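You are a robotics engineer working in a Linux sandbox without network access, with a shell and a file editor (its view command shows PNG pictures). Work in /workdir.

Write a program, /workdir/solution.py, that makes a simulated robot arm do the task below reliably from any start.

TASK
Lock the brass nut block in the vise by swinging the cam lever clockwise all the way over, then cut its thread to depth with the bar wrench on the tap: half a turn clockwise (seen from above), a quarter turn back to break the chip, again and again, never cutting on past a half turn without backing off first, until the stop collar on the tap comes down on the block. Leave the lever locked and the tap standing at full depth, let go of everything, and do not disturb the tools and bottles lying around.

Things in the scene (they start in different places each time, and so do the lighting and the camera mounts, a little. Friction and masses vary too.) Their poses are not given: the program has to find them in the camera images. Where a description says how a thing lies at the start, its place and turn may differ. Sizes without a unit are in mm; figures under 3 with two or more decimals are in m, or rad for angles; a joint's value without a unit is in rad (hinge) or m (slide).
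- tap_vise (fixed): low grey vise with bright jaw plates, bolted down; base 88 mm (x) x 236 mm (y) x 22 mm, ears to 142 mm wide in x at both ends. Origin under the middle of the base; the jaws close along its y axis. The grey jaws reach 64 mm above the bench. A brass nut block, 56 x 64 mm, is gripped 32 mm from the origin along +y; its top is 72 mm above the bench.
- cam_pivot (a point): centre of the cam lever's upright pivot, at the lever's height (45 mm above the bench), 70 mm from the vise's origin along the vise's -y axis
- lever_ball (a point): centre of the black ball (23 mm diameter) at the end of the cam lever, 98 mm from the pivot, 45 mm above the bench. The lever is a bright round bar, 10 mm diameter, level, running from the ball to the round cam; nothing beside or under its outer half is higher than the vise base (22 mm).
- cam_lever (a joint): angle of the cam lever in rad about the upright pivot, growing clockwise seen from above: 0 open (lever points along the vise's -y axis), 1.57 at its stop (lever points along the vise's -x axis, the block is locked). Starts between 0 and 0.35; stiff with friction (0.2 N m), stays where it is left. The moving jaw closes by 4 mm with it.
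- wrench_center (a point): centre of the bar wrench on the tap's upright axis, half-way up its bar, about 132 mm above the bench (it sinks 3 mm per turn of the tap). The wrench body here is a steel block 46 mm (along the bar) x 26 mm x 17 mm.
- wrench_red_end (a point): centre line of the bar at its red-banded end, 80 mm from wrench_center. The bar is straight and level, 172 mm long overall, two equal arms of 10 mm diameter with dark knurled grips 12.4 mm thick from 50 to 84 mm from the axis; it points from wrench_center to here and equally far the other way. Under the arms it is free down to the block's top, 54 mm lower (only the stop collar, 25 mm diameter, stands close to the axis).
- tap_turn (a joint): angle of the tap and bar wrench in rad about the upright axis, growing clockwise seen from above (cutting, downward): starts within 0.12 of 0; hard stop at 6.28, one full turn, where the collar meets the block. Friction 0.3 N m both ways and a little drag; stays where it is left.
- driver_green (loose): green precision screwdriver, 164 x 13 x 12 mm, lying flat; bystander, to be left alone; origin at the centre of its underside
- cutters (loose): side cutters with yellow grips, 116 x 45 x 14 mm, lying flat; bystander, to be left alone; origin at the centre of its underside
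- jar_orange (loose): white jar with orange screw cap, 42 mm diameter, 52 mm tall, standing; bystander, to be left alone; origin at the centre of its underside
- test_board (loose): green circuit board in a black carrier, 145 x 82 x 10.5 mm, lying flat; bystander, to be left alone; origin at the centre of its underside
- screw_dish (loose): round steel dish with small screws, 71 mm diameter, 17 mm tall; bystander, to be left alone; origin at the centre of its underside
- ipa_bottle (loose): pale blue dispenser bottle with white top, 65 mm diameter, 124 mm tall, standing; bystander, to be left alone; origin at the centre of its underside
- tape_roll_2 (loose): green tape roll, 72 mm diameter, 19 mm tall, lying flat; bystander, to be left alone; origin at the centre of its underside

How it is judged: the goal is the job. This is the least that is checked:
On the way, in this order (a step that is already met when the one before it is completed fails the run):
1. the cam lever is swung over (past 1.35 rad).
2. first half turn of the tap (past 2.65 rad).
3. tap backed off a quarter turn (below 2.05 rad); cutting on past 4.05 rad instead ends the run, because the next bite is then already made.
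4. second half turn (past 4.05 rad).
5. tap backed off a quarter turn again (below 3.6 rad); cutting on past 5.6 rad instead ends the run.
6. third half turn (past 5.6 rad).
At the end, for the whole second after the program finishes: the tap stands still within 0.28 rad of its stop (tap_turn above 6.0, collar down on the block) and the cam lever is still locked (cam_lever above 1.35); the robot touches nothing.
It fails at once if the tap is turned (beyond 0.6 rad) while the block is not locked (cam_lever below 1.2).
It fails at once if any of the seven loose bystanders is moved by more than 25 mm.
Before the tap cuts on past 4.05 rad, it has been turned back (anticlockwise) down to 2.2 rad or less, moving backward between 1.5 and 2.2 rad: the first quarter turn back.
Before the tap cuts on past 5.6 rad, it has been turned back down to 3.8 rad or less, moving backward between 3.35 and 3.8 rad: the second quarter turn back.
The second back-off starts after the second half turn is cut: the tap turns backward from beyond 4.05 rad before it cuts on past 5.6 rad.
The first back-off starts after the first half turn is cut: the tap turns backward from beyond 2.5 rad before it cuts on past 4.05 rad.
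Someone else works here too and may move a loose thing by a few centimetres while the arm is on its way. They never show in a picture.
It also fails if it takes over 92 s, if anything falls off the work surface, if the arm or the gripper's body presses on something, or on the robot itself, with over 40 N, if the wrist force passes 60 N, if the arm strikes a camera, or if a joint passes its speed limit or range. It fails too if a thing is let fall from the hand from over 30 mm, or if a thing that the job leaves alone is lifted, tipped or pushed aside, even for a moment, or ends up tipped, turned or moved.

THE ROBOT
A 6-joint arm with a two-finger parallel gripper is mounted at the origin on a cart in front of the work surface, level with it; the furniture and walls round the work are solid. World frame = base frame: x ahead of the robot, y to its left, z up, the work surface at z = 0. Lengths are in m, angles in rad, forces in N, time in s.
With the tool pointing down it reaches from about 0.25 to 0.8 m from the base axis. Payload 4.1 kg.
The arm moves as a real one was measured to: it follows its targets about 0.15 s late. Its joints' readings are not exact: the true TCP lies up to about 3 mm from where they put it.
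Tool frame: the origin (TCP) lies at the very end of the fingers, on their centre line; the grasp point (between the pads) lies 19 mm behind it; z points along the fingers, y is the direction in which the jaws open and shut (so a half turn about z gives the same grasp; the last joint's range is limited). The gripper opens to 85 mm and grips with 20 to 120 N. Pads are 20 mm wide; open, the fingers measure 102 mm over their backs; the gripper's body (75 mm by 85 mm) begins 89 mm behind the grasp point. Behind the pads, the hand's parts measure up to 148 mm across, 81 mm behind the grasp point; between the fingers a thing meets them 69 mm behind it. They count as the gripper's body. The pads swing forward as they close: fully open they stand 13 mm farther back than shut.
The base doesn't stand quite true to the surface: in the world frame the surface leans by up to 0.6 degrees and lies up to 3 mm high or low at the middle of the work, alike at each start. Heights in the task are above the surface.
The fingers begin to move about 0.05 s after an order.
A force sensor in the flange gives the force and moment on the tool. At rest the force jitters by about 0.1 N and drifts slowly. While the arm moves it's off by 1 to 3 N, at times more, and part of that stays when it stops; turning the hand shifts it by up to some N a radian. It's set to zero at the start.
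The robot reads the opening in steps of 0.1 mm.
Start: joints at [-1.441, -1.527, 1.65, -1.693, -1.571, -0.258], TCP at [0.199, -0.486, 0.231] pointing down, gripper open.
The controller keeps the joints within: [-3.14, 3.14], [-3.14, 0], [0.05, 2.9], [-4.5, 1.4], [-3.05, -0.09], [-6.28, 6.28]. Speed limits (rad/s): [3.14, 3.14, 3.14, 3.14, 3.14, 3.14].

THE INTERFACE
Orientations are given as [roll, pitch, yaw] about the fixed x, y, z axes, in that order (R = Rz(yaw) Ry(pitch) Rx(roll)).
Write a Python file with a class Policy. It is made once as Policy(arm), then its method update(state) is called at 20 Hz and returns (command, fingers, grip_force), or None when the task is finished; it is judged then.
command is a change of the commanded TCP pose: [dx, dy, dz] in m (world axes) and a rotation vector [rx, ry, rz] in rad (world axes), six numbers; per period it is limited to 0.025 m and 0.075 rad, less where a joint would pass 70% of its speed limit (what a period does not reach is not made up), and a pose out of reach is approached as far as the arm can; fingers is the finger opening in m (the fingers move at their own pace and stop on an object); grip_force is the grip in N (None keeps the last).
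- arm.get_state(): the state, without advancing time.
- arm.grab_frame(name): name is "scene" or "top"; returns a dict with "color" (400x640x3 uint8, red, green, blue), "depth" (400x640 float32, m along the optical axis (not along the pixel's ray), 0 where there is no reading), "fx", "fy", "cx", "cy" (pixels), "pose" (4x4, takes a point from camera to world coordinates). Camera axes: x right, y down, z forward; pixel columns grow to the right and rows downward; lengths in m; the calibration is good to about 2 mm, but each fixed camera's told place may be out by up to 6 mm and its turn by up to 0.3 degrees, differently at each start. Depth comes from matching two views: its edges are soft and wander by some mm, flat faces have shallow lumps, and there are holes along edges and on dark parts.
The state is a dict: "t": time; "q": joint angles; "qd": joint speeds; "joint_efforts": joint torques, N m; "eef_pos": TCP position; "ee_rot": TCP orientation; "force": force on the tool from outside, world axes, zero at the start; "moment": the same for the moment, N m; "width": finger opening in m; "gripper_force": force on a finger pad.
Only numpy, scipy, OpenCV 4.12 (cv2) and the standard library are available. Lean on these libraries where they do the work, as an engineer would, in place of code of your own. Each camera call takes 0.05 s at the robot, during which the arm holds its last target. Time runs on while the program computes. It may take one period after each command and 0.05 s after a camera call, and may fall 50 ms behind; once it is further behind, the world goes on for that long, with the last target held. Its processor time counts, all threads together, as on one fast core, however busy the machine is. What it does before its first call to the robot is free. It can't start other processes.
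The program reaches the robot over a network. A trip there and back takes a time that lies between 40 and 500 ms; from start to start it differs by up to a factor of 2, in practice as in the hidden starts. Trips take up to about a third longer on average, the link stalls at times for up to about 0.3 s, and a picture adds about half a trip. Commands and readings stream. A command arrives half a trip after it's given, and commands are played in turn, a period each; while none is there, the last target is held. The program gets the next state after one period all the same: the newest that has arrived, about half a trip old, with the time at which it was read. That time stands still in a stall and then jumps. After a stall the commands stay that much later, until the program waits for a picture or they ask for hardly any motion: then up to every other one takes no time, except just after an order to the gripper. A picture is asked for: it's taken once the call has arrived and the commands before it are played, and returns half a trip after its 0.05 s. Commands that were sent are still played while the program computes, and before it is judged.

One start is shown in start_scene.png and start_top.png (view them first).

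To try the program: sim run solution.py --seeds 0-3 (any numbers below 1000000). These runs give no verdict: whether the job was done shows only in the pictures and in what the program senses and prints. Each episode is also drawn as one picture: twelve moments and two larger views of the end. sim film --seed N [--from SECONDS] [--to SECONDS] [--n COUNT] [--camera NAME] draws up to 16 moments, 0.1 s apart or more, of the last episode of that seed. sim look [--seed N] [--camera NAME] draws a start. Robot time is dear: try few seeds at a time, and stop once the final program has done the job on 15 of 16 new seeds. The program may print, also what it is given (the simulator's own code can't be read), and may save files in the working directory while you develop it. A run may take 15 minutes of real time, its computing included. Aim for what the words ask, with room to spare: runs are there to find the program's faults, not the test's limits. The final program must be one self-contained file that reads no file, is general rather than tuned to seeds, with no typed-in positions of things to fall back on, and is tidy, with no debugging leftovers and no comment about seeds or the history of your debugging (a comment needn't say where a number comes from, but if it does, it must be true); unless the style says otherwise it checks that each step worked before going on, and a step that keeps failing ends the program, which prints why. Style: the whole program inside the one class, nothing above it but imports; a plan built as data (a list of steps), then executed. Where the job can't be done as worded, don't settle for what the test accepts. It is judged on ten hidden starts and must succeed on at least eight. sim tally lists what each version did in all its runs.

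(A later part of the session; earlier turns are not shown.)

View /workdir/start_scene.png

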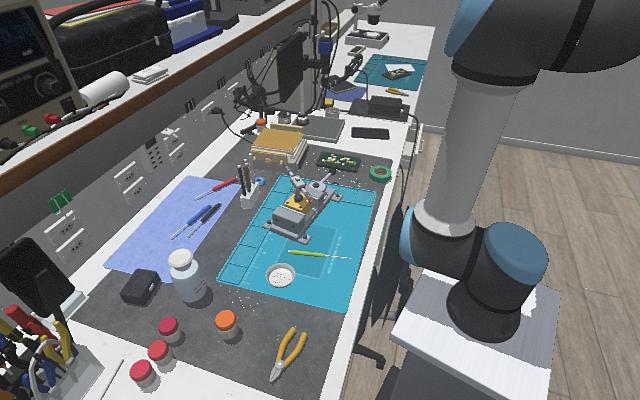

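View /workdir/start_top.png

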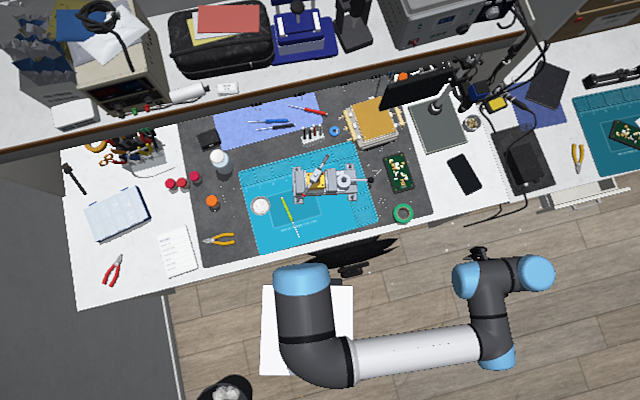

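```bash
cd /workdir; cat > top.txt <<'E'
import cv2
import numpy as np
from scipy import ndimage
from scipy.spatial.transform import Rotation


class Policy:
    """Locks the vise with its cam lever, then taps the nut block to depth, backing off after every half turn.

    The cameras place the vise to within some millimetres; touch finds the lever's stop, the tap's axis and the
    collar's landing. Actions are generators that yield once per period and raise RuntimeError when their check
    fails. Headings and the hand's yaw grow anticlockwise seen from above; the lever's angle and turns clockwise.
    """

    PERIOD = 0.05
    TRIES = 3
    REACH = 0.8

    # The vise and the wrench.
    BLOCK_Z = 0.072
    CAM_TOP_Z = 0.055
    LEVER_Z = 0.045
    WRENCH_Z = 0.132
    TAP_TO_PIVOT = 0.102
    BALL_R = 0.098
    BAND_R = 0.080
    LEVER_THICKNESS = 0.010
    LEVER_STOP = np.pi / 2
    BODY_WIDTH = 0.026
    PITCH = 0.003

    # The hand.
    PAD_DEPTH = 0.019
    TRAVEL_Z = 0.19
    LIGHT_GRIP = 20.0
    FIRM_GRIP = 45.0
    GIVE = 0.2                   # share of the arm's deflection by which its target gives way each period

    # Swinging the lever.
    PUSH_R = 0.068
    PUSH_Z = 0.030
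    LEVER_OPENING = 0.056
    LEVER_GAP = 0.012            # room left for camera error: finger to lever, and lever to stop
    STOP_FORCE = 7.0

    # Turning the tap; turns are counted from where the wrench was first gripped.
    WRENCH_OPENING = 0.060
    BITE = np.pi
    BACK_OFF = np.pi / 2
    NUDGE = 0.05                 # closing on the bar may already turn it this far
    TRIAL_TURN = 0.8
    STOP_WINDOW = (2 * np.pi - 0.2, 2 * np.pi + 0.3)
    TURN_SPEED = 1.0
    CREEP_SPEED = 0.1
    TURN_ACCELERATION = 2.5
    STOP_TORQUE = 0.25           # rise over the running torque that means the tap has stopped

    def __init__(self, arm):
        self.arm = arm
        self.state = arm.get_state()
        self.home = self.state
        self.position, self.yaw = np.array(self.state["eef_pos"]), self.hand_yaw(0.0)
        self.sent = np.r_[self.position, self.yaw]
        self.home_yaw = self.yaw
        self.opening, self.grip = self.LEVER_OPENING, self.LIGHT_GRIP
        self.axis = self.pivot = self.vise_heading = self.lever_angle = self.bar_heading = self.start_yaw = None
        self.deepest = 0.0
        self.collar_down = False
        self.program = self.execute(self.plan())

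    # -------------------------------------------------------------------- plan

    def plan(self):
        """The job as a list of (what, action, arguments, actions to run before another try)."""
        look_again = (self.let_go, self.park, self.survey)
        regrip = (self.regrip,)
        steps = [
            ("find the vise", self.survey, (), ()),
            ("lock the lever", self.lock_lever, (), look_again),
            ("grip the wrench", self.take_wrench, (), look_again),
            ("start the cut and centre on the tap", self.centre_on_tap, (), regrip),
        ]
        # Cutting ends as soon as the collar is down; the steps left over are then passed by.
        depth = self.BITE - self.NUDGE
        while depth < self.STOP_WINDOW[1]:
            steps.append(("cut half a turn", self.turn_tap, (depth,), regrip))
            steps.append(("back off a quarter turn", self.turn_tap, (depth - self.BACK_OFF,), regrip))
            depth += self.BITE - self.BACK_OFF
        return steps + [
            ("cut down to the collar", self.finish_cut, (), regrip),
            ("let go", self.let_go, (), ()),
            ("park", self.park, (), ()),
            ("inspect the work", self.inspect, (), ()),
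        ]

    def execute(self, steps):
        for what, action, arguments, recovery in steps:
            for attempt in range(self.TRIES):
                try:
                    for remedy in recovery if attempt else ():
                        yield from remedy()
                    yield from action(*arguments)
                    break
                except RuntimeError as error:
                    print(f"{self.state['t']:.1f} s: could not {what}: {error}")
            else:
                print(f"Stopping: could not {what} in {self.TRIES} tries.")
                try:
                    yield from self.let_go()
                except RuntimeError as error:
                    print(f"Could not let go: {error}")
                return
        print(f"Done after {self.state['t']:.1f} s.")

    def update(self, state):
        self.state = state
        try:
            next(self.program)
        except StopIteration:
            return None
        change = np.r_[self.position, self.yaw] - self.sent
        change /= max(1.0, np.linalg.norm(change[:3]) / 0.02, abs(change[3]) / 0.07)
        self.sent += change
        return [*change[:3], 0.0, 0.0, change[3]], self.opening, self.grip

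    # ------------------------------------------------------------------- steps

    def survey(self):
        """Locate the tap's axis, the bar, the cam's pivot and the lever."""
        yield
        top = self.view("top")
        above, aside = self.find_wrench(top), self.find_wrench(self.view("scene"))
        self.require(above and aside, "the wrench is not seen by both cameras")
        skew = self.wrap(aside[1] - above[1])
        self.require(np.linalg.norm(aside[0] - above[0]) < 0.025 and abs(skew) < 0.3, "the cameras disagree")
        self.vise_heading, self.lever_angle = self.find_lever(top, above[0], above[2])
        self.axis, self.bar_heading = (above[0] + aside[0]) / 2, above[1] + skew / 2
        self.pivot = self.axis + self.TAP_TO_PIVOT * self.unit(self.vise_heading)

        # Of the yaws that fit the bar, take the one that leaves the last joint room for a full clockwise turn.
        swing = np.arctan2(*self.axis[::-1]) - np.arctan2(*self.home["eef_pos"][1::-1])
        self.start_yaw = self.nearest_grasp(self.bar_heading, self.home_yaw + self.home["q"][5] + swing + np.pi)

    def lock_lever(self):
        """Straddle the lever, sweep it to just short of its stop with the rear finger, and press it home."""
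        lead = (self.LEVER_OPENING - self.LEVER_THICKNESS) / 2 - self.LEVER_GAP
        first = min(self.lever_angle, self.LEVER_STOP)
        open_yaw = self.nearest_grasp(self.vise_heading, (self.home_yaw + self.start_yaw) / 2)

        def pose(angle, z=self.PUSH_Z):
            heading = self.vise_heading - angle
            xy = self.pivot + self.PUSH_R * self.unit(heading) + lead * self.unit(heading - np.pi / 2)
            return np.r_[xy, z], open_yaw - angle

        self.opening, self.grip = self.LEVER_OPENING, self.LIGHT_GRIP
        yield from self.move(*pose(first, self.TRAVEL_Z))
        yield from self.move(*pose(first, self.LEVER_Z + 0.012), max_force=12.0)
        yield from self.move(*pose(first), speed=0.018, max_force=8.0)
        yield from self.follow(lambda s: pose(first + s * (self.LEVER_STOP - first)), 3.0)
        yield from self.settle(tolerance=0.004)

        # Closing fingers are force-limited; they push the hand aside only once the lever can go no farther.
        push = np.r_[self.unit(self.vise_heading - self.LEVER_STOP - np.pi / 2), 0.0]
        rest = self.state["force"]
        while (rest - self.state["force"]) @ push < self.STOP_FORCE:
            self.require(self.opening > 0, "the lever did not meet its stop")
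            self.opening = max(0.0, self.opening - 0.010 * self.PERIOD)
            yield
        shortfall = (self.state["width"] - self.LEVER_THICKNESS) / 2 - lead
        self.require(shortfall < 0.2 * self.PUSH_R, "the lever stuck short of its stop")
        yield from self.let_go()

    def take_wrench(self):
        self.opening = self.WRENCH_OPENING
        yield from self.move(np.r_[self.axis, self.TRAVEL_Z], self.start_yaw)
        yield from self.move(np.r_[self.axis, self.grip_height()], self.start_yaw, speed=0.1, max_force=12.0)
        yield from self.close_on_wrench()

    def centre_on_tap(self):
        """A relaxed grip puts the axis on the fingers' mid-plane; two such planes, a trial turn apart, fix it."""
        normals, offsets = [], []
        for turn in (self.turned(), self.turned() + self.TRIAL_TURN):
            yield from self.turn_tap(turn)
            yield from self.relax()
            normals.append(self.unit(self.yaw + np.pi / 2))
            offsets.append(normals[-1] @ self.state["eef_pos"][:2])
        axis = np.linalg.solve(normals, offsets)
        self.require(np.linalg.norm(axis - self.axis) < 0.018, "the axis is not felt where it was seen")
        self.axis = axis
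        yield from self.regrip()

    def turn_tap(self, goal):
        """Turn the gripped wrench to the goal, creeping wherever the collar may land, and stop if it does."""
        start, speed = self.turned(), 0.0
        if self.collar_down or abs(goal - start) < 1e-6:
            return
        way = np.sign(goal - start)
        creep_from = max(self.STOP_WINDOW[0], self.deepest - 0.05) if way > 0 else np.inf
        rest, torques, waited = self.state["force"], [], 0.0
        while waited < 0.25 or abs(self.hand_yaw(self.yaw) - self.yaw) > 0.005:
            left, free = abs(goal - self.turned()), max(0.0, creep_from - self.turned() - 0.1)
            speed = min(speed + self.TURN_ACCELERATION * self.PERIOD, self.TURN_SPEED, left / self.PERIOD,
                        np.sqrt(2 * self.TURN_ACCELERATION * left),
                        np.sqrt(self.CREEP_SPEED ** 2 + 2 * self.TURN_ACCELERATION * free))
            self.yaw -= way * speed * self.PERIOD
            self.position[2] -= way * speed * self.PERIOD * self.PITCH / (2 * np.pi)
            waited += self.PERIOD * (left < 1e-6)
            self.give_way()
            yield

            reached, torque = self.start_yaw - self.hand_yaw(self.yaw), way * self.state["moment"][2]
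            self.deepest = max(self.deepest, reached)
            if way * (reached - start) > 0.15:
                torques.append(torque)
                if torque > np.median(torques[-60:]) + self.STOP_TORQUE:
                    self.require(way > 0 and reached > self.STOP_WINDOW[0] - 0.1, "the tap jams")
                    self.collar_down = True
                    print(f"The collar is down after {reached:.2f} rad.")
                    return
            self.require(self.holding(), "the wrench has slipped in the fingers")
            self.require(np.linalg.norm(self.state["force"] - rest) < 40.0, "the wrench pulls too hard on the hand")
            self.require(waited < 3.0, "the hand does not follow the turn")

    def finish_cut(self):
        yield from self.turn_tap(self.STOP_WINDOW[1])
        self.require(self.collar_down, "the collar has not come down on the block")

    def let_go(self):
        """Open the fingers and rise clear of the vise."""
        self.opening = self.LEVER_OPENING
        yield from self.until(lambda: self.state["width"] > self.opening - 0.002, "the fingers do not open")
        yield from self.move(np.r_[self.position[:2], self.TRAVEL_Z], self.yaw, max_force=np.inf)

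    def park(self):
        """Go back to the starting place, out of the cameras' way."""
        yield from self.move(self.home["eef_pos"], self.nearest_grasp(self.home_yaw, self.yaw))

    def inspect(self):
        """See that the lever is still locked and that the bar has gone round with the hand."""
        expected = self.bar_heading - self.deepest
        yield from self.survey()
        lag = self.wrap(self.bar_heading - expected)
        print(f"The lever is seen at {self.lever_angle:.2f} rad, the bar {lag:+.2f} rad from where it was left.")
        self.require(self.lever_angle > self.LEVER_STOP - 0.2, "the lever is not locked")
        self.require(abs(lag) < 0.2, "the bar is not where it was left")

    # -------------------------------------------------------- holding the wrench

    def turned(self):
        return self.start_yaw - self.yaw

    def grip_height(self):
        return self.WRENCH_Z - self.PAD_DEPTH - self.PITCH * self.turned() / (2 * np.pi)

    def holding(self):
        return self.state["gripper_force"] > 8.0 and abs(self.state["width"] - self.BODY_WIDTH) < 0.006

    def give_way(self):
        """Draw the target towards where the wrench holds the hand, which unloads the arm whatever the delay."""
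        self.position += self.GIVE * (self.state["eef_pos"] - self.position)

    def relax(self):
        """Give way until the hand has come to rest on the wrench."""
        trail = []
        while len(trail) < 14 or np.ptp(trail[-14:], axis=0).max() > 0.0003:
            self.require(len(trail) * self.PERIOD < 5.0, "the hand does not come to rest")
            trail.append(self.state["eef_pos"])
            self.give_way()
            yield

    def close_on_wrench(self):
        """Close lightly on the wrench's body, let it centre the hand, then grip firmly."""
        self.grip = self.LIGHT_GRIP
        while self.opening > 0:
            self.opening = max(0.0, self.opening - 0.03 * self.PERIOD)
            self.give_way()
            yield
        yield from self.relax()
        self.require(self.holding(), "the wrench's body is not between the fingers")
        self.grip = self.FIRM_GRIP
        yield from self.until(lambda: self.state["gripper_force"] > 0.7 * self.grip, "the grip does not build up")

    def regrip(self):
        """Loosen the fingers, move onto the tap's axis and grip again."""
        self.opening = self.BODY_WIDTH + 0.016
        yield from self.until(lambda: self.state["width"] > self.opening - 0.002, "the fingers do not open")
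        yield from self.move(np.r_[self.axis, self.grip_height()], self.yaw, speed=0.03)
        yield from self.close_on_wrench()

    # ------------------------------------------------------------------ motion

    def move(self, position, yaw, speed=0.25, max_force=35.0):
        """Go in a straight line, no faster than speed, and wait for the arm to arrive."""
        start, start_yaw = self.position.copy(), self.yaw
        duration = np.pi / 2 * max(np.linalg.norm(position - start) / speed, abs(yaw - start_yaw) / 1.35, 0.2)
        rest = self.state["force"]
        yield from self.follow(lambda s: (start + s * (position - start), start_yaw + s * (yaw - start_yaw)),
                               duration, max_force)
        yield from self.settle(tolerance=0.0015)
        self.require(np.linalg.norm(self.state["force"] - rest) < max_force, "the hand presses on something")

    def follow(self, path, duration, max_force=35.0):
        """Run smoothly along path(0..1); fall back to where the arm is if it meets something."""
        rest = self.state["force"]
        for phase in np.linspace(0, np.pi, int(np.ceil(duration / self.PERIOD)) + 1)[1:]:
            self.position, self.yaw = path((1 - np.cos(phase)) / 2)
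            yield
            if np.linalg.norm(self.state["force"] - rest) > max_force:
                self.position, self.yaw = np.array(self.state["eef_pos"]), self.hand_yaw(self.yaw)
                raise RuntimeError("the hand has run into something")

    def settle(self, tolerance):
        def arrived():
            return (np.linalg.norm(self.state["eef_pos"] - self.position) < tolerance
                    and abs(self.hand_yaw(self.yaw) - self.yaw) < 0.01 and np.abs(self.state["qd"]).max() < 0.03)

        yield from self.until(arrived, "the arm does not reach its target")

    def until(self, condition, complaint, timeout=2.5):
        for _ in range(int(timeout / self.PERIOD)):
            yield
            if condition():
                return
        raise RuntimeError(complaint)

    def hand_yaw(self, near):
        """The measured yaw of the hand, unwrapped to lie close to near."""
        x_axis = Rotation.from_euler("xyz", self.state["ee_rot"]).apply([1.0, 0.0, 0.0])
        return near + self.wrap(np.arctan2(x_axis[1], x_axis[0]) - near)

E
cat > tail.txt <<'E'

    @staticmethod
    def wrap(angle):
        return (angle + np.pi) % (2 * np.pi) - np.pi

    @staticmethod
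    def nearest_grasp(heading, yaw):
        """The hand's yaw for straddling a bar with this heading that is closest to the given yaw."""
        return heading + np.pi * np.round((yaw - heading) / np.pi)

    @staticmethod
    def require(condition, complaint):
        if not condition:
            raise RuntimeError(complaint)
E
python3 - <<'E'
v=open('vision.txt').read()
v=v.replace("""        self.dbg = (contrast.max(), lever_contrast.max(), radii.ravel()[best], heading - np.arctan2(y, x))
        if contrast.max() < 15 or lever_contrast.max() < 50:
            return None
""","""        self.require(contrast.max() > 25 and lever_contrast.max() > 50, "the lever is not seen")
""").replace("""        if not parts:
            return None
""","""        self.require(parts, "the cam is not seen")
""").replace("and the lever's angle, or None.","and the lever's angle.")
v=v.replace("np.vstack([self.on_plane(view, bar | band, bar_z)]).astype(np.float32)","1000 * self.on_plane(view, bar | band, bar_z).astype(np.float32)").replace("cv2.fitLine(line * 1000,","cv2.fitLine(line_mm,").replace("line = 1000","line_mm = 1000")
v=v.replace("""        face, screw = (self.brightness(view, spots + radius * circle, level + self.CAM_TOP_Z) for radius in (0.015, 0.004))
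""","""        face = self.brightness(view, spots + 0.015 * circle, level + self.CAM_TOP_Z)
        screw = self.brightness(view, spots + 0.004 * circle, level + self.CAM_TOP_Z)
""").replace("""    @staticmethod
    def unit""","""    # ----------------------------------------------------------------- helpers

    @staticmethod
    def unit""")
open('solution.py','w').write(open('top.txt').read()+v+open('tail.txt').read())
E
cat > wrap.txt <<'E'

_P=Policy
class Policy(_P):
    def update(s,state):
        r=_P.update(s,state)
        if not hasattr(s,'log'): s.log=[]
        g=s.program; names=[]
        while g is not None and hasattr(g,'gi_code'): names.append(g.gi_code.co_name); g=g.gi_yieldfrom
        s.log.append(dict(state,tag=names[min(1,len(names)-1)],x=names[-1],cp=s.position.copy(),cy=s.yaw,op=s.opening))
        if r is None or len(s.log)%100==0:
            import pickle; pickle.dump(s.log,open('data/log_%.5f.pkl'%abs(s.home['qd'][0]*100),'wb'))
        if r is None: print('log_%.5f.pkl'%abs(s.home['qd'][0]*100))
        return r
E
cat solution.py wrap.txt > dev.py; sim run dev.py --seeds 1; python3 pl.py $(ls -t data/log*|head -1) 6
```

```text
seed 1: ran (61.92 s, 0.17 s of it while the program computed)
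  peaks (forces smoothed over 0.04 s; joint_speed as a share of its limit): {'wrist_N': 20.86, 'joint_speed': 0.38}
  printed:
    The collar is down after 6.35 rad.
    The lever is seen at 1.52 rad, the bar +0.02 rad from where it was left.
    Done after 59.5 s.
    log_0.02575.pkl
seed 1 drawn, picture: /workdir/pics/film_22_1.png
1 run
 0.00 survey p [ 198.5 -486.0  231.2] e [   0.0    0.0    0.0] y -1.18 0.000 F [   0.0    0.0    0.0] Mz 0.00 w 85.4/56 g 0 survey
 1.29 lock_l p [ 198.6 -485.9  231.1] e [   2.9   -8.1    0.7] y -1.13 -0.054 F [  -0.2   -0.0    0.3] Mz -0.01 w 55.9/56 g 0 follow
 1.61 lock_l p [ 204.3 -480.8  230.4] e [   7.7  -25.1    2.3] y -0.97 -0.165 F [  -1.0   -0.2   -0.7] Mz -0.00 w 55.9/56 g 0 follow
 1.91 lock_l p [ 222.0 -465.0  228.4] e [   6.3  -42.3    3.8] y -0.72 -0.269 F [  -0.1    1.3    0.8] Mz 0.02 w 55.9/56 g 0 follow
 2.21 lock_l p [ 249.1 -440.5  225.2] e [  -4.7  -58.0    5.1] y -0.39 -0.366 F [  -0.3    2.9   -0.4] Mz 0.02 w 55.9/56 g 0 follow
 2.50 lock_l p [ 285.5 -407.9  220.9] e [ -26.1  -64.3    6.1] y -0.01 -0.437 F [   0.4    3.7    0.1] Mz 0.05 w 55.9/56 g 0 follow
 2.79 lock_l p [ 327.9 -369.8  215.9] e [ -51.4  -55.9    6.7] y 0.39 -0.478 F [   0.9    4.4    1.2] Mz 0.08 w 55.9/56 g 0 follow
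 3.11 lock_l p [ 377.3 -325.3  210.0] e [ -65.9  -28.5    6.3] y 0.78 -0.451 F [   3.0    4.5   -0.4] Mz 0.09 w 55.9/56 g 0 follow
 3.41 lock_l p [ 423.7 -283.4  204.5] e [ -65.7   -1.0    5.8] y 1.14 -0.413 F [   5.0    4.9    0.3] Mz 0.12 w 55.9/56 g 0 follow
 3.71 lock_l p [ 466.4 -244.8  199.5] e [ -51.5   18.6    4.9] y 1.43 -0.344 F [   6.4    5.3   -0.4] Mz 0.12 w 55.9/56 g 0 follow
 4.01 lock_l p [ 502.1 -212.5  195.2] e [ -31.6   24.1    3.5] y 1.64 -0.250 F [   8.0    5.3   -0.9] Mz 0.11 w 55.9/56 g 0 follow
 4.31 lock_l p [ 528.1 -188.9  192.1] e [ -14.0   16.7    1.9] y 1.75 -0.137 F [   7.8    2.9   -0.4] Mz 0.10 w 55.9/56 g 0 follow
 4.61 lock_l p [ 542.6 -175.7  190.4] e [  -2.3    3.6    0.4] y 1.76 -0.028 F [   8.3    3.1    0.4] Mz 0.11 w 55.9/56 g 0 until
 4.91 lock_l p [ 545.8 -172.9  190.0] e [  -0.0    0.1   10.0] y 1.76 -0.001 F [   8.4    3.4    0.2] Mz 0.09 w 55.9/56 g 0 follow
 5.19 lock_l p [ 546.0 -172.9  184.1] e [  -0.1   -0.2   66.8] y 1.76 0.000 F [   8.4    3.1    2.0] Mz 0.09 w 55.9/56 g 0 follow
 5.51 lock_l p [ 546.3 -173.1  127.5] e [  -0.3   -0.4   66.0] y 1.76 0.000 F [   8.5    2.9    0.7] Mz 0.09 w 55.9/56 g 0 follow
 5.81 lock_l p [ 545.8 -172.8   68.4] e [   0.0    0.0   11.4] y 1.76 -0.000 F [   8.4    3.5   -0.9] Mz 0.09 w 55.9/56 g 0 until
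 6.10 lock_l p [ 545.8 -172.8   57.2] e [   0.0    0.0    0.4] y 1.76 0.000 F [   8.7    3.2    0.6] Mz 0.09 w 55.9/56 g 0 follow
 6.41 lock_l p [ 545.9 -172.8   56.9] e [  -0.0   -0.0    1.7] y 1.76 0.000 F [   8.6    3.5    0.5] Mz 0.10 w 55.9/56 g 0 follow
 6.70 lock_l p [ 545.8 -172.8   55.6] e [   0.0   -0.0    3.8] y 1.76 -0.000 F [   8.4    3.3    0.6] Mz 0.09 w 55.9/56 g 0 follow
 6.99 lock_l p [ 545.8 -172.8   52.5] e [   0.0    0.0    5.5] y 1.76 0.000 F [   8.7    2.7    0.4] Mz 0.08 w 55.9/56 g 0 follow
 7.31 lock_l p [ 545.8 -172.8   47.7] e [  -0.0    0.0    6.0] y 1.76 -0.000 F [   8.6    3.3    0.8] Mz 0.10 w 55.9/56 g 0 follow
 7.60 lock_l p [ 545.9 -172.8   42.7] e [  -0.0   -0.0    5.9] y 1.76 0.000 F [   8.7    3.0    0.4] Mz 0.10 w 55.9/56 g 0 follow
 7.91 lock_l p [ 545.8 -172.8   37.5] e [   0.0    0.0    4.7] y 1.76 -0.000 F [   8.4    3.0    0.5] Mz 0.10 w 55.9/56 g 0 follow
 8.21 lock_l p [ 545.8 -172.8   33.3] e [   0.0    0.0    2.9] y 1.76 0.000 F [   8.9    3.0    0.2] Mz 0.09 w 55.9/56 g 0 follow
 8.51 lock_l p [ 545.8 -172.8   30.8] e [  -0.0   -0.1    0.8] y 1.76 0.001 F [   8.4    3.2    0.6] Mz 0.09 w 55.9/56 g 0 follow
 8.81 lock_l p [ 545.7 -172.9   30.0] e [  -0.6   -3.2    0.0] y 1.71 0.048 F [   8.8    3.0    0.6] Mz 0.10 w 55.9/56 g 0 follow
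 9.10 lock_l p [ 543.2 -172.8   30.0] e [  -1.9   -8.5   -0.0] y 1.59 0.126 F [   8.1    3.1    0.1] Mz 0.09 w 55.9/56 g 0 follow
 9.41 lock_l p [ 535.8 -172.3   30.0] e [  -3.3  -12.7    0.0] y 1.42 0.190 F [   8.6    3.3   -0.4] Mz 0.09 w 55.9/56 g 0 follow
 9.71 lock_l p [ 525.0 -169.9   30.1] e [  -4.2  -16.0    0.1] y 1.21 0.238 F [   9.6    1.1   -0.3] Mz 0.17 w 56.1/56 g 1 follow
10.00 lock_l p [ 512.3 -164.6   30.1] e [  -4.8  -17.8    0.1] y 0.98 0.269 F [  10.6    1.7   -0.6] Mz 0.21 w 56.1/56 g 1 follow
10.31 lock_l p [ 499.1 -155.6   30.1] e [  -4.6  -17.4    0.1] y 0.75 0.261 F [   9.1    1.7   -0.1] Mz 0.21 w 56.1/56 g 1 follow
10.61 lock_l p [ 488.6 -144.2   30.2] e [  -3.9  -15.7    0.2] y 0.55 0.234 F [   8.5    2.3   -0.5] Mz 0.20 w 56.1/56 g 1 follow
10.90 lock_l p [ 481.7 -132.5   30.2] e [  -2.8  -12.9    0.2] y 0.40 0.189 F [   7.2    3.3    0.6] Mz 0.20 w 56.1/56 g 1 follow
11.20 lock_l p [ 477.9 -122.1   30.3] e [  -1.4   -8.4    0.3] y 0.30 0.120 F [   6.1    3.2    0.8] Mz 0.20 w 56.1/56 g 1 follow
11.50 lock_l p [ 476.3 -115.0   30.3] e [  -0.1   -3.0    0.3] y 0.28 0.040 F [   5.7    2.9    0.2] Mz 0.19 w 56.1/56 g 1 until
11.80 lock_l p [ 475.9 -112.5   30.3] e [   0.3   -0.5    0.3] y 0.28 0.002 F [   5.4    2.9    0.0] Mz 0.19 w 56.1/56 g 1 until
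12.11 lock_l p [ 475.9 -112.4   30.3] e [   0.3   -0.3    0.3] y 0.28 0.000 F [   5.0    2.5    0.8] Mz 0.17 w 55.5/53 g 1 lock_lever
12.41 lock_l p [ 475.8 -112.5   30.3] e [   0.2   -0.5    0.3] y 0.28 -0.000 F [   3.0    2.5    2.4] Mz 0.12 w 52.5/50 g 1 lock_lever
12.70 lock_l p [ 475.7 -112.6   30.3] e [   0.1   -0.5    0.3] y 0.28 -0.000 F [   2.4    2.5    2.7] Mz 0.11 w 49.5/47 g 1 lock_lever
12.98 lock_l p [ 475.7 -112.6   30.3] e [   0.1   -0.5    0.3] y 0.28 -0.000 F [   2.4    2.5    2.2] Mz 0.10 w 46.6/44 g 1 lock_lever
13.31 lock_l p [ 475.7 -112.6   30.3] e [   0.1   -0.5    0.3] y 0.28 -0.000 F [   2.3    2.4    2.5] Mz 0.11 w 43.5/41 g 1 lock_lever
13.60 lock_l p [ 475.9 -113.3   30.6] e [   0.1   -1.2    0.6] y 0.28 -0.001 F [   1.5   -3.0    3.5] Mz 0.12 w 40.6/38 g 4 lock_lever
13.91 lock_l p [ 476.2 -114.2   30.9] e [   0.1   -2.2    0.9] y 0.28 -0.001 F [   1.0   -9.6    3.0] Mz 0.16 w 37.7/56 g 8 until
14.20 lock_l p [ 475.5 -112.1   30.0] e [  -0.0   -0.0  -13.9] y 0.28 -0.000 F [   3.1    5.4    0.2] Mz 0.10 w 55.9/56 g 0 follow
14.50 lock_l p [ 475.3 -112.1   39.7] e [  -0.1    0.1  -64.4] y 0.28 -0.000 F [   2.7    6.5   -2.1] Mz 0.10 w 55.9/56 g 0 follow
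14.80 lock_l p [ 475.8 -112.3   92.3] e [   0.3   -0.3  -76.4] y 0.28 -0.000 F [   3.4    5.3   -0.7] Mz 0.09 w 55.9/56 g 0 follow
15.11 lock_l p [ 475.9 -112.4  159.6] e [   0.4   -0.4  -30.4] y 0.28 0.000 F [   2.5    4.7    0.3] Mz 0.10 w 55.9/56 g 0 until
15.41 lock_l p [ 475.6 -112.2  188.6] e [   0.1   -0.1   -1.4] y 0.28 0.000 F [   3.1    5.4    0.0] Mz 0.10 w 55.9/56 g 0 until
15.71 take_w p [ 475.5 -112.1  190.0] e [  -1.1   -1.5   -0.0] y 0.32 -0.043 F [   2.6    5.6   -0.6] Mz 0.10 w 55.9/60 g 0 follow
15.98 take_w p [ 475.8 -111.2  190.0] e [  -4.9   -6.2   -0.0] y 0.48 -0.180 F [   2.7    5.2   -0.3] Mz 0.10 w 60.0/60 g 0 follow
16.31 take_w p [ 478.1 -105.4  190.0] e [  -9.5   -9.1    0.0] y 0.75 -0.301 F [   3.8    5.8   -0.1] Mz 0.10 w 60.0/60 g 0 follow
16.61 take_w p [ 481.8  -95.4  190.0] e [ -15.2   -8.7   -0.0] y 1.09 -0.400 F [   4.4    5.2   -0.2] Mz 0.12 w 60.0/60 g 0 follow
16.91 take_w p [ 486.9  -82.0  190.0] e [ -19.8   -3.9    0.0] y 1.48 -0.461 F [   5.7    4.7   -0.3] Mz 0.10 w 60.0/60 g 0 follow
17.21 take_w p [ 492.8  -66.4  190.0] e [ -20.6    3.9    0.0] y 1.88 -0.479 F [   7.8    5.0   -0.7] Mz 0.11 w 60.0/60 g 0 follow
17.51 take_w p [ 499.0  -50.1  190.0] e [ -16.4   10.9    0.0] y 2.25 -0.451 F [   8.0    2.9   -0.8] Mz 0.09 w 60.0/60 g 0 follow
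17.81 take_w p [ 504.9  -34.7  190.0] e [  -9.5   13.7   -0.0] y 2.56 -0.381 F [   8.6    1.6   -0.2] Mz 0.07 w 60.0/60 g 0 follow
18.11 take_w p [ 509.9  -21.6  190.0] e [  -3.4   11.5    0.0] y 2.77 -0.274 F [   8.1   -0.5    0.1] Mz 0.05 w 60.0/60 g 0 follow
18.38 take_w p [ 513.2  -12.6  190.0] e [  -0.4    6.8    0.0] y 2.87 -0.157 F [   8.3   -1.0    0.3] Mz 0.03 w 60.0/60 g 0 follow
18.71 take_w p [ 515.4   -6.8  190.0] e [   0.1    1.0    0.0] y 2.88 -0.023 F [   7.7   -0.7   -0.0] Mz 0.02 w 60.0/60 g 0 until
19.00 take_w p [ 515.8   -5.9  190.0] e [   0.0    0.0    2.7] y 2.88 -0.001 F [   7.7   -1.1   -0.0] Mz 0.02 w 60.0/60 g 0 follow
19.30 take_w p [ 515.8   -5.9  188.2] e [  -0.1   -0.0   20.3] y 2.88 -0.000 F [   7.7   -1.3    0.1] Mz 0.02 w 60.0/60 g 0 follow
19.61 take_w p [ 515.9   -5.9  171.2] e [  -0.1   -0.0   31.6] y 2.88 -0.000 F [   8.2   -1.6    0.7] Mz 0.01 w 60.0/60 g 0 follow
19.90 take_w p [ 515.9   -5.9  144.5] e [  -0.1    0.0   26.8] y 2.88 -0.000 F [   8.0   -2.0    0.2] Mz 0.01 w 60.0/60 g 0 follow
20.21 take_w p [ 515.8   -5.9  120.6] e [   0.0    0.0    7.6] y 2.88 -0.000 F [   8.2   -2.0    0.4] Mz 0.02 w 60.0/60 g 0 until
20.51 take_w p [ 515.7   -5.9  113.2] e [   0.0    0.0    0.1] y 2.88 -0.000 F [   7.5   -1.9    0.2] Mz 0.00 w 60.0/57 g 0 close_on_wrench
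20.81 take_w p [ 515.8   -5.9  113.1] e [   0.0   -0.0    0.0] y 2.88 0.000 F [   7.6   -1.4    0.6] Mz 0.02 w 55.5/48 g 0 close_on_wrench
21.11 take_w p [ 515.8   -5.9  113.1] e [  -0.0   -0.0    0.0] y 2.88 0.000 F [   7.7   -1.3    0.4] Mz 0.01 w 46.5/39 g 0 close_on_wrench
21.41 take_w p [ 515.8   -5.9  113.1] e [  -0.0    0.0    0.0] y 2.88 -0.000 F [   7.6   -1.7    0.2] Mz 0.01 w 37.6/30 g 0 close_on_wrench
21.71 take_w p [ 515.7   -7.2  113.6] e [  -0.2    0.7    0.3] y 2.88 -0.001 F [  11.0    9.8    8.6] Mz 0.05 w 28.7/21 g 6 close_on_wrench
22.00 take_w p [ 515.7   -8.1  113.9] e [  -0.1    0.5    0.2] y 2.88 -0.001 F [  12.1   12.5   11.0] Mz 0.12 w 25.3/12 g 20 close_on_wrench
22.31 take_w p [ 515.6   -8.6  114.1] e [  -0.0    0.4    0.1] y 2.88 -0.001 F [  11.1    7.5    6.4] Mz 0.13 w 25.3/3 g 19 close_on_wrench
22.61 take_w p [ 515.5   -8.8  114.1] e [  -0.0    0.2    0.1] y 2.88 -0.000 F [  10.5    4.3    4.5] Mz 0.13 w 25.2/0 g 19 relax
22.91 take_w p [ 515.4   -9.0  114.2] e [   0.0    0.1    0.0] y 2.88 -0.000 F [  10.0    2.2    3.0] Mz 0.12 w 25.2/0 g 19 relax
23.21 take_w p [ 515.4   -9.1  114.2] e [   0.0    0.1    0.0] y 2.88 -0.000 F [   9.6    0.7    2.1] Mz 0.11 w 25.2/0 g 19 relax
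23.50 centre p [ 515.4   -9.1  114.4] e [  -0.0    0.0    0.2] y 2.88 0.000 F [  11.6   -0.3    5.0] Mz 0.17 w 23.6/0 g 52 relax
23.80 centre p [ 515.4   -9.1  114.4] e [   0.0    0.0    0.1] y 2.88 0.000 F [  10.7   -0.7    4.4] Mz 0.17 w 23.6/0 g 52 relax
24.10 centre p [ 515.3   -9.1  114.4] e [   0.0    0.0    0.0] y 2.88 0.000 F [  10.2   -0.6    3.1] Mz 0.16 w 23.6/0 g 52 relax
24.41 centre p [ 515.3   -9.1  114.4] e [   0.0    0.0    0.0] y 2.79 0.094 F [   9.7   -1.0    2.0] Mz 0.18 w 23.6/0 g 52 turn_tap
24.71 centre p [ 515.3   -9.1  114.4] e [  -0.0    0.0    0.1] y 2.50 0.300 F [   9.0   -0.9    0.5] Mz 0.36 w 23.6/0 g 52 turn_tap
25.00 centre p [ 515.3   -9.2  114.4] e [  -0.1    0.0    0.1] y 2.21 0.348 F [   6.6    0.2   -1.6] Mz 0.41 w 23.6/0 g 52 turn_tap
25.31 centre p [ 515.4   -9.3  114.3] e [  -0.1    0.0   -0.0] y 2.08 0.173 F [   5.4    0.5   -3.5] Mz 0.42 w 23.6/0 g 52 turn_tap
25.59 centre p [ 515.5   -9.5  114.2] e [  -0.1    0.0   -0.0] y 2.08 0.014 F [   6.0    0.6   -4.3] Mz 0.38 w 23.6/0 g 52 turn_tap
25.91 centre p [ 515.6   -9.5  114.2] e [  -0.1   -0.0   -0.0] y 2.08 0.000 F [   6.5    0.7   -3.6] Mz 0.36 w 23.6/0 g 52 relax
26.21 centre p [ 515.6   -9.6  114.2] e [  -0.1   -0.0   -0.0] y 2.08 0.000 F [   7.1    0.8   -2.6] Mz 0.37 w 23.6/0 g 52 relax
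26.51 centre p [ 515.7   -9.6  114.2] e [  -0.1   -0.0   -0.0] y 2.08 0.000 F [   7.9    1.5   -2.0] Mz 0.36 w 23.6/42 g 52 until
26.78 centre p [ 515.6   -9.6  114.2] e [  -0.1    0.0    0.3] y 2.08 -0.000 F [   9.2    1.3    0.1] Mz 0.07 w 41.9/42 g 0 follow
27.09 centre p [ 515.6   -9.6  114.2] e [  -0.5   -0.0    1.6] y 2.08 0.000 F [   9.1    1.5    0.1] Mz 0.07 w 42.1/42 g 0 until
27.40 centre p [ 515.4   -9.2  113.0] e [   0.0    0.0   -0.1] y 2.08 -0.000 F [   9.1    1.3    0.0] Mz 0.05 w 42.1/34 g 0 close_on_wrench
27.70 centre p [ 515.4   -9.3  113.1] e [  -0.0   -0.0    0.1] y 2.08 -0.000 F [   9.0    1.6    0.0] Mz 0.07 w 33.1/25 g 0 close_on_wrench
28.01 centre p [ 515.2   -9.5  113.2] e [  -0.1    0.2    0.1] y 2.08 0.000 F [  10.5    7.1    5.9] Mz 0.25 w 25.2/16 g 20 close_on_wrench
28.30 centre p [ 515.1   -9.5  113.2] e [  -0.0    0.1    0.0] y 2.08 0.000 F [  10.1    6.2    4.9] Mz 0.24 w 25.2/7 g 20 close_on_wrench
28.61 centre p [ 515.0   -9.6  113.2] e [  -0.0    0.1    0.0] y 2.08 0.000 F [   9.5    5.0    3.5] Mz 0.24 w 25.2/0 g 20 relax
28.91 centre p [ 515.0   -9.6  113.3] e [  -0.0    0.0    0.0] y 2.08 0.000 F [   9.4    4.1    2.3] Mz 0.24 w 25.2/0 g 20 relax
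29.19 centre p [ 514.9   -9.7  113.3] e [   0.0    0.0    0.0] y 2.08 0.000 F [   9.4    3.2    1.4] Mz 0.23 w 25.2/0 g 20 relax
29.51 turn_t p [ 515.0   -9.7  113.5] e [  -0.0   -0.0    0.2] y 2.07 0.006 F [  10.5    3.7    4.4] Mz 0.30 w 23.6/0 g 53 turn_tap
29.80 turn_t p [ 514.9   -9.7  113.5] e [  -0.0    0.0    0.1] y 1.90 0.171 F [   9.9    3.5    3.5] Mz 0.37 w 23.6/0 g 52 turn_tap
30.08 turn_t p [ 514.9   -9.7  113.5] e [  -0.0   -0.0    0.1] y 1.60 0.356 F [   9.1    3.1    1.7] Mz 0.44 w 23.6/0 g 52 turn_tap
30.40 turn_t p [ 515.0   -9.7  113.4] e [  -0.0   -0.0    0.1] y 1.30 0.361 F [   8.4    2.3   -1.3] Mz 0.47 w 23.6/0 g 52 turn_tap
30.70 turn_t p [ 515.0   -9.8  113.3] e [  -0.0   -0.0    0.0] y 1.00 0.361 F [   6.9    2.8   -2.8] Mz 0.49 w 23.6/0 g 52 turn_tap
31.01 turn_t p [ 515.1   -9.9  113.2] e [  -0.0   -0.1    0.0] y 0.70 0.353 F [   5.7    2.4   -4.2] Mz 0.49 w 23.6/0 g 52 turn_tap
31.30 turn_t p [ 515.1  -10.1  113.1] e [  -0.1   -0.1    0.0] y 0.40 0.361 F [   5.4    2.7   -3.8] Mz 0.48 w 23.6/0 g 52 turn_tap
31.61 turn_t p [ 515.0  -10.2  112.9] e [  -0.0   -0.1    0.0] y 0.10 0.353 F [   4.3    2.8   -4.1] Mz 0.49 w 23.6/0 g 52 turn_tap
31.91 turn_t p [ 515.0  -10.3  112.8] e [  -0.0   -0.1   -0.0] y -0.16 0.319 F [   3.8    3.1   -3.6] Mz 0.48 w 23.6/0 g 52 turn_tap
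32.21 turn_t p [ 514.9  -10.4  112.6] e [  -0.0   -0.1   -0.1] y -0.21 0.093 F [   2.0    2.6   -2.8] Mz 0.43 w 23.6/0 g 52 turn_tap
32.51 turn_t p [ 514.9  -10.5  112.6] e [  -0.0   -0.1   -0.0] y -0.21 -0.003 F [   2.0    3.3   -1.7] Mz 0.38 w 23.6/0 g 52 turn_tap
32.81 turn_t p [ 514.9  -10.5  112.5] e [   0.0   -0.0   -0.1] y -0.04 -0.170 F [   2.1    4.0   -1.5] Mz 0.25 w 23.6/0 g 52 turn_tap
33.11 turn_t p [ 514.9  -10.6  112.6] e [   0.0   -0.0   -0.1] y 0.26 -0.336 F [   2.7    4.6   -1.4] Mz -0.29 w 23.6/0 g 51 turn_tap
33.41 turn_t p [ 515.0  -10.5  112.7] e [   0.1    0.0   -0.0] y 0.56 -0.353 F [   3.9    6.3   -0.7] Mz -0.29 w 23.6/0 g 52 turn_tap
33.71 turn_t p [ 515.1  -10.4  112.8] e [   0.1    0.0   -0.0] y 0.86 -0.353 F [   6.7    7.6    0.9] Mz -0.28 w 23.6/0 g 52 turn_tap
34.00 turn_t p [ 515.2  -10.3  112.9] e [   0.1    0.0   -0.0] y 1.16 -0.361 F [   6.6    6.5    2.0] Mz -0.27 w 23.6/0 g 52 turn_tap
34.29 turn_t p [ 515.2  -10.2  113.0] e [   0.1    0.0    0.0] y 1.36 -0.263 F [   8.0    7.2    2.7] Mz -0.27 w 23.6/0 g 52 turn_tap
34.61 turn_t p [ 515.2  -10.0  113.1] e [   0.1    0.0    0.1] y 1.36 -0.030 F [   9.3    6.6    3.4] Mz -0.22 w 23.6/0 g 52 turn_tap
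34.90 turn_t p [ 515.2   -9.9  113.2] e [   0.1    0.0    0.0] y 1.32 0.037 F [   9.0    5.8    2.1] Mz -0.20 w 23.6/0 g 52 turn_tap
35.18 turn_t p [ 515.2   -9.9  113.2] e [   0.0    0.0    0.1] y 1.08 0.256 F [   7.7    5.9    1.7] Mz 0.34 w 23.6/0 g 52 turn_tap
35.49 turn_t p [ 515.2   -9.9  113.1] e [  -0.0   -0.0    0.1] y 0.78 0.364 F [   6.5    4.8    0.5] Mz 0.49 w 23.6/0 g 52 turn_tap
35.81 turn_t p [ 515.2  -10.0  113.0] e [  -0.0   -0.0    0.0] y 0.48 0.353 F [   5.6    4.2   -1.3] Mz 0.50 w 23.6/0 g 52 turn_tap
36.10 turn_t p [ 515.2  -10.1  112.9] e [  -0.0   -0.1    0.0] y 0.18 0.361 F [   3.6    3.9   -2.7] Mz 0.48 w 23.6/0 g 52 turn_tap
36.39 turn_t p [ 515.1  -10.3  112.8] e [  -0.1   -0.1    0.0] y -0.12 0.369 F [   3.3    1.8   -2.3] Mz 0.48 w 23.6/0 g 52 turn_tap
36.68 turn_t p [ 515.0  -10.4  112.7] e [  -0.0   -0.1    0.0] y -0.42 0.378 F [   2.1    2.4   -1.5] Mz 0.46 w 23.6/0 g 52 turn_tap
37.01 turn_t p [ 514.9  -10.5  112.5] e [  -0.0   -0.1   -0.0] y -0.72 0.353 F [   1.2    1.6   -1.2] Mz 0.44 w 23.6/0 g 52 turn_tap
37.31 turn_t p [ 514.8  -10.6  112.3] e [  -0.0   -0.1   -0.0] y -1.02 0.353 F [   0.4    1.7   -1.9] Mz 0.42 w 23.6/0 g 52 turn_tap
37.61 turn_t p [ 514.6  -10.6  112.2] e [  -0.0   -0.1   -0.0] y -1.32 0.353 F [  -0.0    0.7   -0.9] Mz 0.40 w 23.6/0 g 52 turn_tap
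37.91 turn_t p [ 514.5  -10.6  112.0] e [  -0.0   -0.1   -0.0] y -1.62 0.353 F [  -0.0   -1.0   -0.4] Mz 0.39 w 23.6/0 g 52 turn_tap
38.20 turn_t p [ 514.4  -10.5  111.9] e [  -0.0   -0.1   -0.0] y -1.78 0.228 F [   0.4   -1.5   -1.2] Mz 0.37 w 23.6/0 g 52 turn_tap
38.51 turn_t p [ 514.3  -10.5  111.8] e [  -0.0   -0.1   -0.0] y -1.78 0.022 F [   1.1   -2.6   -0.6] Mz 0.29 w 23.6/0 g 52 turn_tap
38.80 turn_t p [ 514.2  -10.5  111.8] e [  -0.0   -0.0   -0.0] y -1.72 -0.062 F [   1.1   -2.0    0.3] Mz 0.27 w 23.6/0 g 52 turn_tap
38.92 turn_t p [ 514.2  -10.4  111.8] e [  -0.0   -0.0   -0.1] y -1.46 -0.323 F [   1.0   -2.4    0.1] Mz 0.24 w 23.6/0 g 52 turn_tap
39.41 turn_t p [ 514.2  -10.5  111.8] e [   0.0   -0.0   -0.1] y -1.16 -0.495 F [   0.9   -1.9    0.2] Mz -0.39 w 23.6/0 g 52 turn_tap
39.71 turn_t p [ 514.3  -10.6  111.9] e [   0.0    0.0   -0.0] y -0.86 -0.527 F [   0.5   -0.3    0.6] Mz -0.40 w 23.6/0 g 52 turn_tap
40.00 turn_t p [ 514.4  -10.6  112.0] e [   0.1    0.0   -0.0] y -0.56 -0.536 F [   1.1    1.3    0.4] Mz -0.38 w 23.6/0 g 52 turn_tap
40.29 turn_t p [ 514.5  -10.7  112.2] e [   0.1    0.0    0.0] y -0.28 -0.523 F [   1.5    3.2    1.7] Mz -0.36 w 23.6/0 g 52 turn_tap
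40.60 turn_t p [ 514.6  -10.7  112.3] e [   0.1    0.0    0.0] y -0.21 -0.282 F [   2.5    4.6    1.0] Mz -0.33 w 23.6/0 g 52 turn_tap
40.90 turn_t p [ 514.7  -10.7  112.4] e [   0.1    0.0    0.1] y -0.21 -0.043 F [   3.0    5.7    1.6] Mz -0.26 w 23.6/0 g 52 turn_tap
41.20 turn_t p [ 514.8  -10.7  112.4] e [   0.1    0.0    0.0] y -0.25 0.036 F [   2.7    5.4    1.0] Mz -0.23 w 23.6/0 g 52 turn_tap
41.46 turn_t p [ 514.9  -10.7  112.5] e [   0.0    0.0    0.1] y -0.49 0.256 F [   1.6    4.8    1.7] Mz 0.30 w 23.6/0 g 52 turn_tap
41.81 turn_t p [ 514.8  -10.6  112.4] e [  -0.0    0.0    0.1] y -0.79 0.399 F [   0.5    3.8    0.4] Mz 0.42 w 23.6/0 g 52 turn_tap
42.11 turn_t p [ 514.7  -10.7  112.3] e [  -0.0   -0.0    0.0] y -1.09 0.419 F [  -0.2    1.6    0.0] Mz 0.42 w 23.6/0 g 52 turn_tap
42.40 turn_t p [ 514.6  -10.7  112.2] e [  -0.0   -0.1    0.0] y -1.39 0.428 F [  -0.1   -0.2   -0.2] Mz 0.40 w 23.6/0 g 52 turn_tap
42.71 turn_t p [ 514.5  -10.6  112.0] e [  -0.0   -0.1    0.0] y -1.69 0.420 F [  -0.3   -1.5    0.1] Mz 0.37 w 23.6/0 g 52 turn_tap
43.01 turn_t p [ 514.4  -10.6  111.9] e [  -0.0   -0.1   -0.0] y -1.99 0.420 F [   1.0   -2.6   -0.7] Mz 0.36 w 23.6/0 g 52 turn_tap
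43.30 turn_t p [ 514.3  -10.5  111.8] e [  -0.0   -0.1    0.0] y -2.29 0.428 F [   0.4   -3.4   -0.6] Mz 0.35 w 23.6/0 g 52 turn_tap
43.61 turn_t p [ 514.2  -10.3  111.6] e [  -0.0   -0.1   -0.0] y -2.59 0.420 F [   2.5   -3.9   -0.8] Mz 0.35 w 23.6/0 g 52 turn_tap
43.91 turn_t p [ 514.1  -10.2  111.5] e [  -0.0   -0.1    0.0] y -2.89 0.420 F [   3.6   -4.0   -1.3] Mz 0.35 w 23.6/0 g 52 turn_tap
44.20 turn_t p [ 514.1  -10.0  111.4] e [  -0.0   -0.1   -0.0] y -3.10 0.339 F [   3.8   -4.0   -2.0] Mz 0.35 w 23.6/0 g 52 turn_tap
44.48 turn_t p [ 514.1   -9.9  111.2] e [  -0.0   -0.1   -0.0] y -3.13 0.116 F [   4.8   -3.4   -2.9] Mz 0.34 w 23.6/0 g 52 turn_tap
44.80 turn_t p [ 514.1   -9.8  111.2] e [  -0.0   -0.1   -0.0] y -3.16 0.045 F [   5.0   -3.3   -2.3] Mz 0.31 w 23.6/0 g 52 turn_tap
45.11 turn_t p [ 514.2   -9.8  111.1] e [  -0.0   -0.0   -0.0] y -3.19 0.042 F [   5.5   -2.6   -1.8] Mz 0.30 w 23.6/0 g 52 turn_tap
45.41 turn_t p [ 514.2   -9.7  111.1] e [  -0.0   -0.0   -0.0] y -3.22 0.042 F [   5.4   -2.8   -1.2] Mz 0.30 w 23.6/0 g 52 turn_tap
45.71 turn_t p [ 514.2   -9.7  111.1] e [  -0.0   -0.0   -0.0] y -3.25 0.042 F [   5.7   -2.0   -1.2] Mz 0.31 w 23.6/0 g 52 turn_tap
45.99 turn_t p [ 514.2   -9.7  111.1] e [  -0.0   -0.0   -0.0] y -3.28 0.044 F [   6.5   -1.9   -0.7] Mz 0.30 w 23.6/0 g 52 turn_tap
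46.31 turn_t p [ 514.3   -9.7  111.1] e [  -0.0   -0.0   -0.0] y -3.31 0.042 F [   7.1   -1.6   -0.7] Mz 0.31 w 23.6/0 g 52 turn_tap
46.60 turn_t p [ 514.3   -9.7  111.0] e [  -0.0   -0.0    0.0] y -3.34 0.043 F [   6.7   -1.6   -0.8] Mz 0.32 w 23.6/0 g 52 turn_tap
46.91 turn_t p [ 514.3   -9.7  111.0] e [  -0.0   -0.0   -0.0] y -3.35 0.023 F [   6.8   -1.6   -0.7] Mz 0.32 w 23.6/0 g 52 turn_tap
47.19 turn_t p [ 514.3   -9.6  111.0] e [  -0.0   -0.0   -0.0] y -3.34 -0.017 F [   7.1   -1.7   -0.5] Mz 0.31 w 23.6/0 g 52 turn_tap
47.51 turn_t p [ 514.3   -9.6  111.0] e [   0.0   -0.0   -0.1] y -3.13 -0.206 F [   6.8   -1.8    0.1] Mz -0.22 w 23.6/0 g 52 turn_tap
47.81 turn_t p [ 514.3   -9.7  111.1] e [   0.0    0.0   -0.1] y -2.83 -0.321 F [   7.4   -2.1    1.4] Mz -0.38 w 23.6/0 g 52 turn_tap
48.11 turn_t p [ 514.3   -9.7  111.2] e [   0.0    0.0   -0.0] y -2.53 -0.335 F [   7.2   -2.0    1.9] Mz -0.40 w 23.6/0 g 52 turn_tap
48.39 turn_t p [ 514.2   -9.9  111.3] e [   0.1    0.1   -0.0] y -2.23 -0.361 F [   6.5   -3.7    2.3] Mz -0.41 w 23.6/0 g 52 turn_tap
48.69 turn_t p [ 514.2  -10.0  111.4] e [   0.1    0.0   -0.0] y -1.93 -0.361 F [   5.5   -3.3    2.6] Mz -0.42 w 23.6/0 g 52 turn_tap
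49.00 turn_t p [ 514.2  -10.2  111.6] e [   0.1    0.0    0.0] y -1.78 -0.200 F [   4.0   -2.8    3.6] Mz -0.41 w 23.6/0 g 52 turn_tap
49.31 turn_t p [ 514.2  -10.3  111.6] e [   0.1    0.0    0.1] y -1.78 -0.015 F [   3.2   -2.3    2.5] Mz -0.34 w 23.6/0 g 52 turn_tap
49.60 finish p [ 514.2  -10.4  111.7] e [   0.1   -0.0    0.1] y -1.88 0.093 F [   2.6   -2.4    1.8] Mz -0.32 w 23.6/0 g 52 turn_tap
49.91 finish p [ 514.2  -10.3  111.7] e [   0.0   -0.0    0.1] y -2.16 0.300 F [   2.2   -2.7    1.8] Mz 0.32 w 23.6/0 g 52 turn_tap
50.20 finish p [ 514.2  -10.3  111.6] e [  -0.0   -0.0    0.1] y -2.46 0.352 F [   3.0   -3.0    0.3] Mz 0.34 w 23.6/0 g 52 turn_tap
50.51 finish p [ 514.1  -10.2  111.5] e [  -0.0   -0.1    0.0] y -2.76 0.345 F [   4.0   -3.4   -0.2] Mz 0.35 w 23.6/0 g 52 turn_tap
50.81 finish p [ 514.1  -10.0  111.3] e [  -0.0   -0.1    0.0] y -3.06 0.344 F [   3.7   -3.9   -1.4] Mz 0.35 w 23.6/0 g 52 turn_tap
51.11 finish p [ 514.1   -9.9  111.2] e [  -0.0   -0.1   -0.0] y -3.21 0.197 F [   5.1   -3.5   -2.1] Mz 0.36 w 23.6/0 g 52 turn_tap
51.41 finish p [ 514.2   -9.8  111.1] e [  -0.0   -0.1   -0.0] y -3.24 0.046 F [   5.0   -3.4   -2.4] Mz 0.31 w 23.6/0 g 52 turn_tap
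51.71 finish p [ 514.2   -9.7  111.1] e [  -0.0   -0.0   -0.0] y -3.27 0.035 F [   5.6   -2.8   -1.8] Mz 0.31 w 23.6/0 g 52 turn_tap
52.00 finish p [ 514.2   -9.7  111.1] e [  -0.0   -0.0   -0.0] y -3.30 0.036 F [   6.2   -2.1   -1.4] Mz 0.32 w 23.6/0 g 52 turn_tap
52.31 finish p [ 514.2   -9.7  111.0] e [  -0.0   -0.0   -0.0] y -3.33 0.035 F [   6.3   -1.8   -0.9] Mz 0.31 w 23.6/0 g 52 turn_tap
52.61 finish p [ 514.3   -9.7  111.0] e [  -0.0   -0.0   -0.0] y -3.36 0.035 F [   6.4   -1.4   -0.6] Mz 0.31 w 23.6/0 g 52 turn_tap
52.89 finish p [ 514.3   -9.6  111.0] e [  -0.0   -0.0   -0.0] y -3.39 0.036 F [   7.1   -2.0   -0.7] Mz 0.31 w 23.6/0 g 52 turn_tap
53.21 finish p [ 514.3   -9.6  111.0] e [  -0.0   -0.0   -0.0] y -3.42 0.035 F [   7.1   -1.9   -0.7] Mz 0.31 w 23.6/0 g 52 turn_tap
53.49 finish p [ 514.3   -9.6  111.0] e [  -0.0   -0.0   -0.0] y -3.45 0.036 F [   7.3   -1.4   -0.3] Mz 0.32 w 23.6/0 g 52 turn_tap
53.78 finish p [ 514.4   -9.6  111.0] e [  -0.0   -0.0   -0.0] y -3.48 0.037 F [   7.4   -1.2   -0.6] Mz 0.33 w 23.6/0 g 52 turn_tap
54.11 let_go p [ 514.4   -9.6  111.0] e [  -0.0   -0.0    0.0] y -3.50 0.033 F [   7.1   -0.6   -0.6] Mz 0.58 w 23.6/56 g 53 until
54.41 let_go p [ 514.2   -9.6  110.8] e [   0.1    0.0   -0.2] y -3.50 0.005 F [   8.1   -1.2    0.3] Mz 0.02 w 30.8/56 g 0 until
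54.71 let_go p [ 514.4   -9.6  111.0] e [   0.0   -0.0  -16.3] y -3.50 0.000 F [   8.3   -1.2    0.2] Mz 0.02 w 55.9/56 g 0 follow
55.01 let_go p [ 514.1   -9.5  117.5] e [   0.3    0.0  -70.5] y -3.50 -0.000 F [   8.0   -1.6   -1.4] Mz 0.02 w 55.9/56 g 0 follow
55.30 let_go p [ 514.9   -9.7  172.8] e [  -0.5   -0.1  -17.2] y -3.50 0.000 F [   7.6   -1.7    1.4] Mz 0.02 w 55.9/56 g 0 until
55.59 park   p [ 514.4   -9.6  189.6] e [  -0.3   -1.0   -0.5] y -3.50 0.002 F [   8.0   -1.4    0.0] Mz 0.01 w 55.9/56 g 0 follow
55.91 park   p [ 513.9  -10.3  190.0] e [  -3.5  -15.5   -1.2] y -3.53 0.023 F [   8.3   -2.0   -0.3] Mz 0.02 w 55.9/56 g 0 follow
56.19 park   p [ 507.2  -20.3  190.9] e [  -7.6  -36.7   -2.8] y -3.58 0.054 F [   8.0   -2.2    0.6] Mz 0.01 w 55.9/56 g 0 follow
56.51 park   p [ 489.6  -47.2  193.3] e [  -8.7  -53.7   -3.9] y -3.65 0.078 F [   8.0   -1.5   -0.3] Mz 0.01 w 55.9/56 g 0 follow
56.80 park   p [ 464.5  -85.2  196.6] e [  -6.8  -70.2   -5.0] y -3.73 0.101 F [   8.4   -1.9   -0.1] Mz 0.02 w 55.9/56 g 0 follow
57.10 park   p [ 431.8 -134.8  200.9] e [  -1.0  -80.8   -5.8] y -3.84 0.116 F [   9.1   -0.9    0.6] Mz 0.02 w 55.9/56 g 0 follow
57.41 park   p [ 393.0 -193.6  205.9] e [   7.3  -83.5   -6.0] y -3.94 0.121 F [   8.8    0.6    0.7] Mz 0.04 w 55.9/56 g 0 follow
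57.68 park   p [ 356.1 -249.3  210.7] e [  16.2  -87.7   -6.4] y -4.04 0.128 F [   8.3   -0.0    0.5] Mz 0.04 w 55.9/56 g 0 follow
58.00 park   p [ 313.7 -313.1  216.2] e [  22.8  -75.5   -5.6] y -4.14 0.113 F [  10.2    1.0   -0.6] Mz 0.05 w 55.9/56 g 0 follow
58.30 park   p [ 276.4 -369.2  221.1] e [  25.6  -62.2   -4.8] y -4.22 0.096 F [   9.4    1.0   -1.0] Mz 0.06 w 55.9/56 g 0 follow
58.59 park   p [ 245.2 -416.1  225.2] e [  23.9  -46.8   -3.7] y -4.28 0.075 F [   8.4   -0.0    0.3] Mz 0.05 w 55.9/56 g 0 follow
58.91 park   p [ 219.2 -455.0  228.5] e [  15.8  -26.3   -2.2] y -4.32 0.044 F [   9.3    1.4    0.2] Mz 0.08 w 55.9/56 g 0 follow
59.15 park   p [ 206.2 -474.5  230.2] e [   7.5  -11.6   -1.0] y -4.32 0.020 F [   9.1    1.6    0.2] Mz 0.08 w 55.9/56 g 0 until
59.49 execut p [ 199.1 -485.2  231.1] e [   0.6   -0.8   -0.1] y -4.32 0.001 F [   8.8    1.7    0.3] Mz 0.06 w 55.9/56 g 0 execute
```

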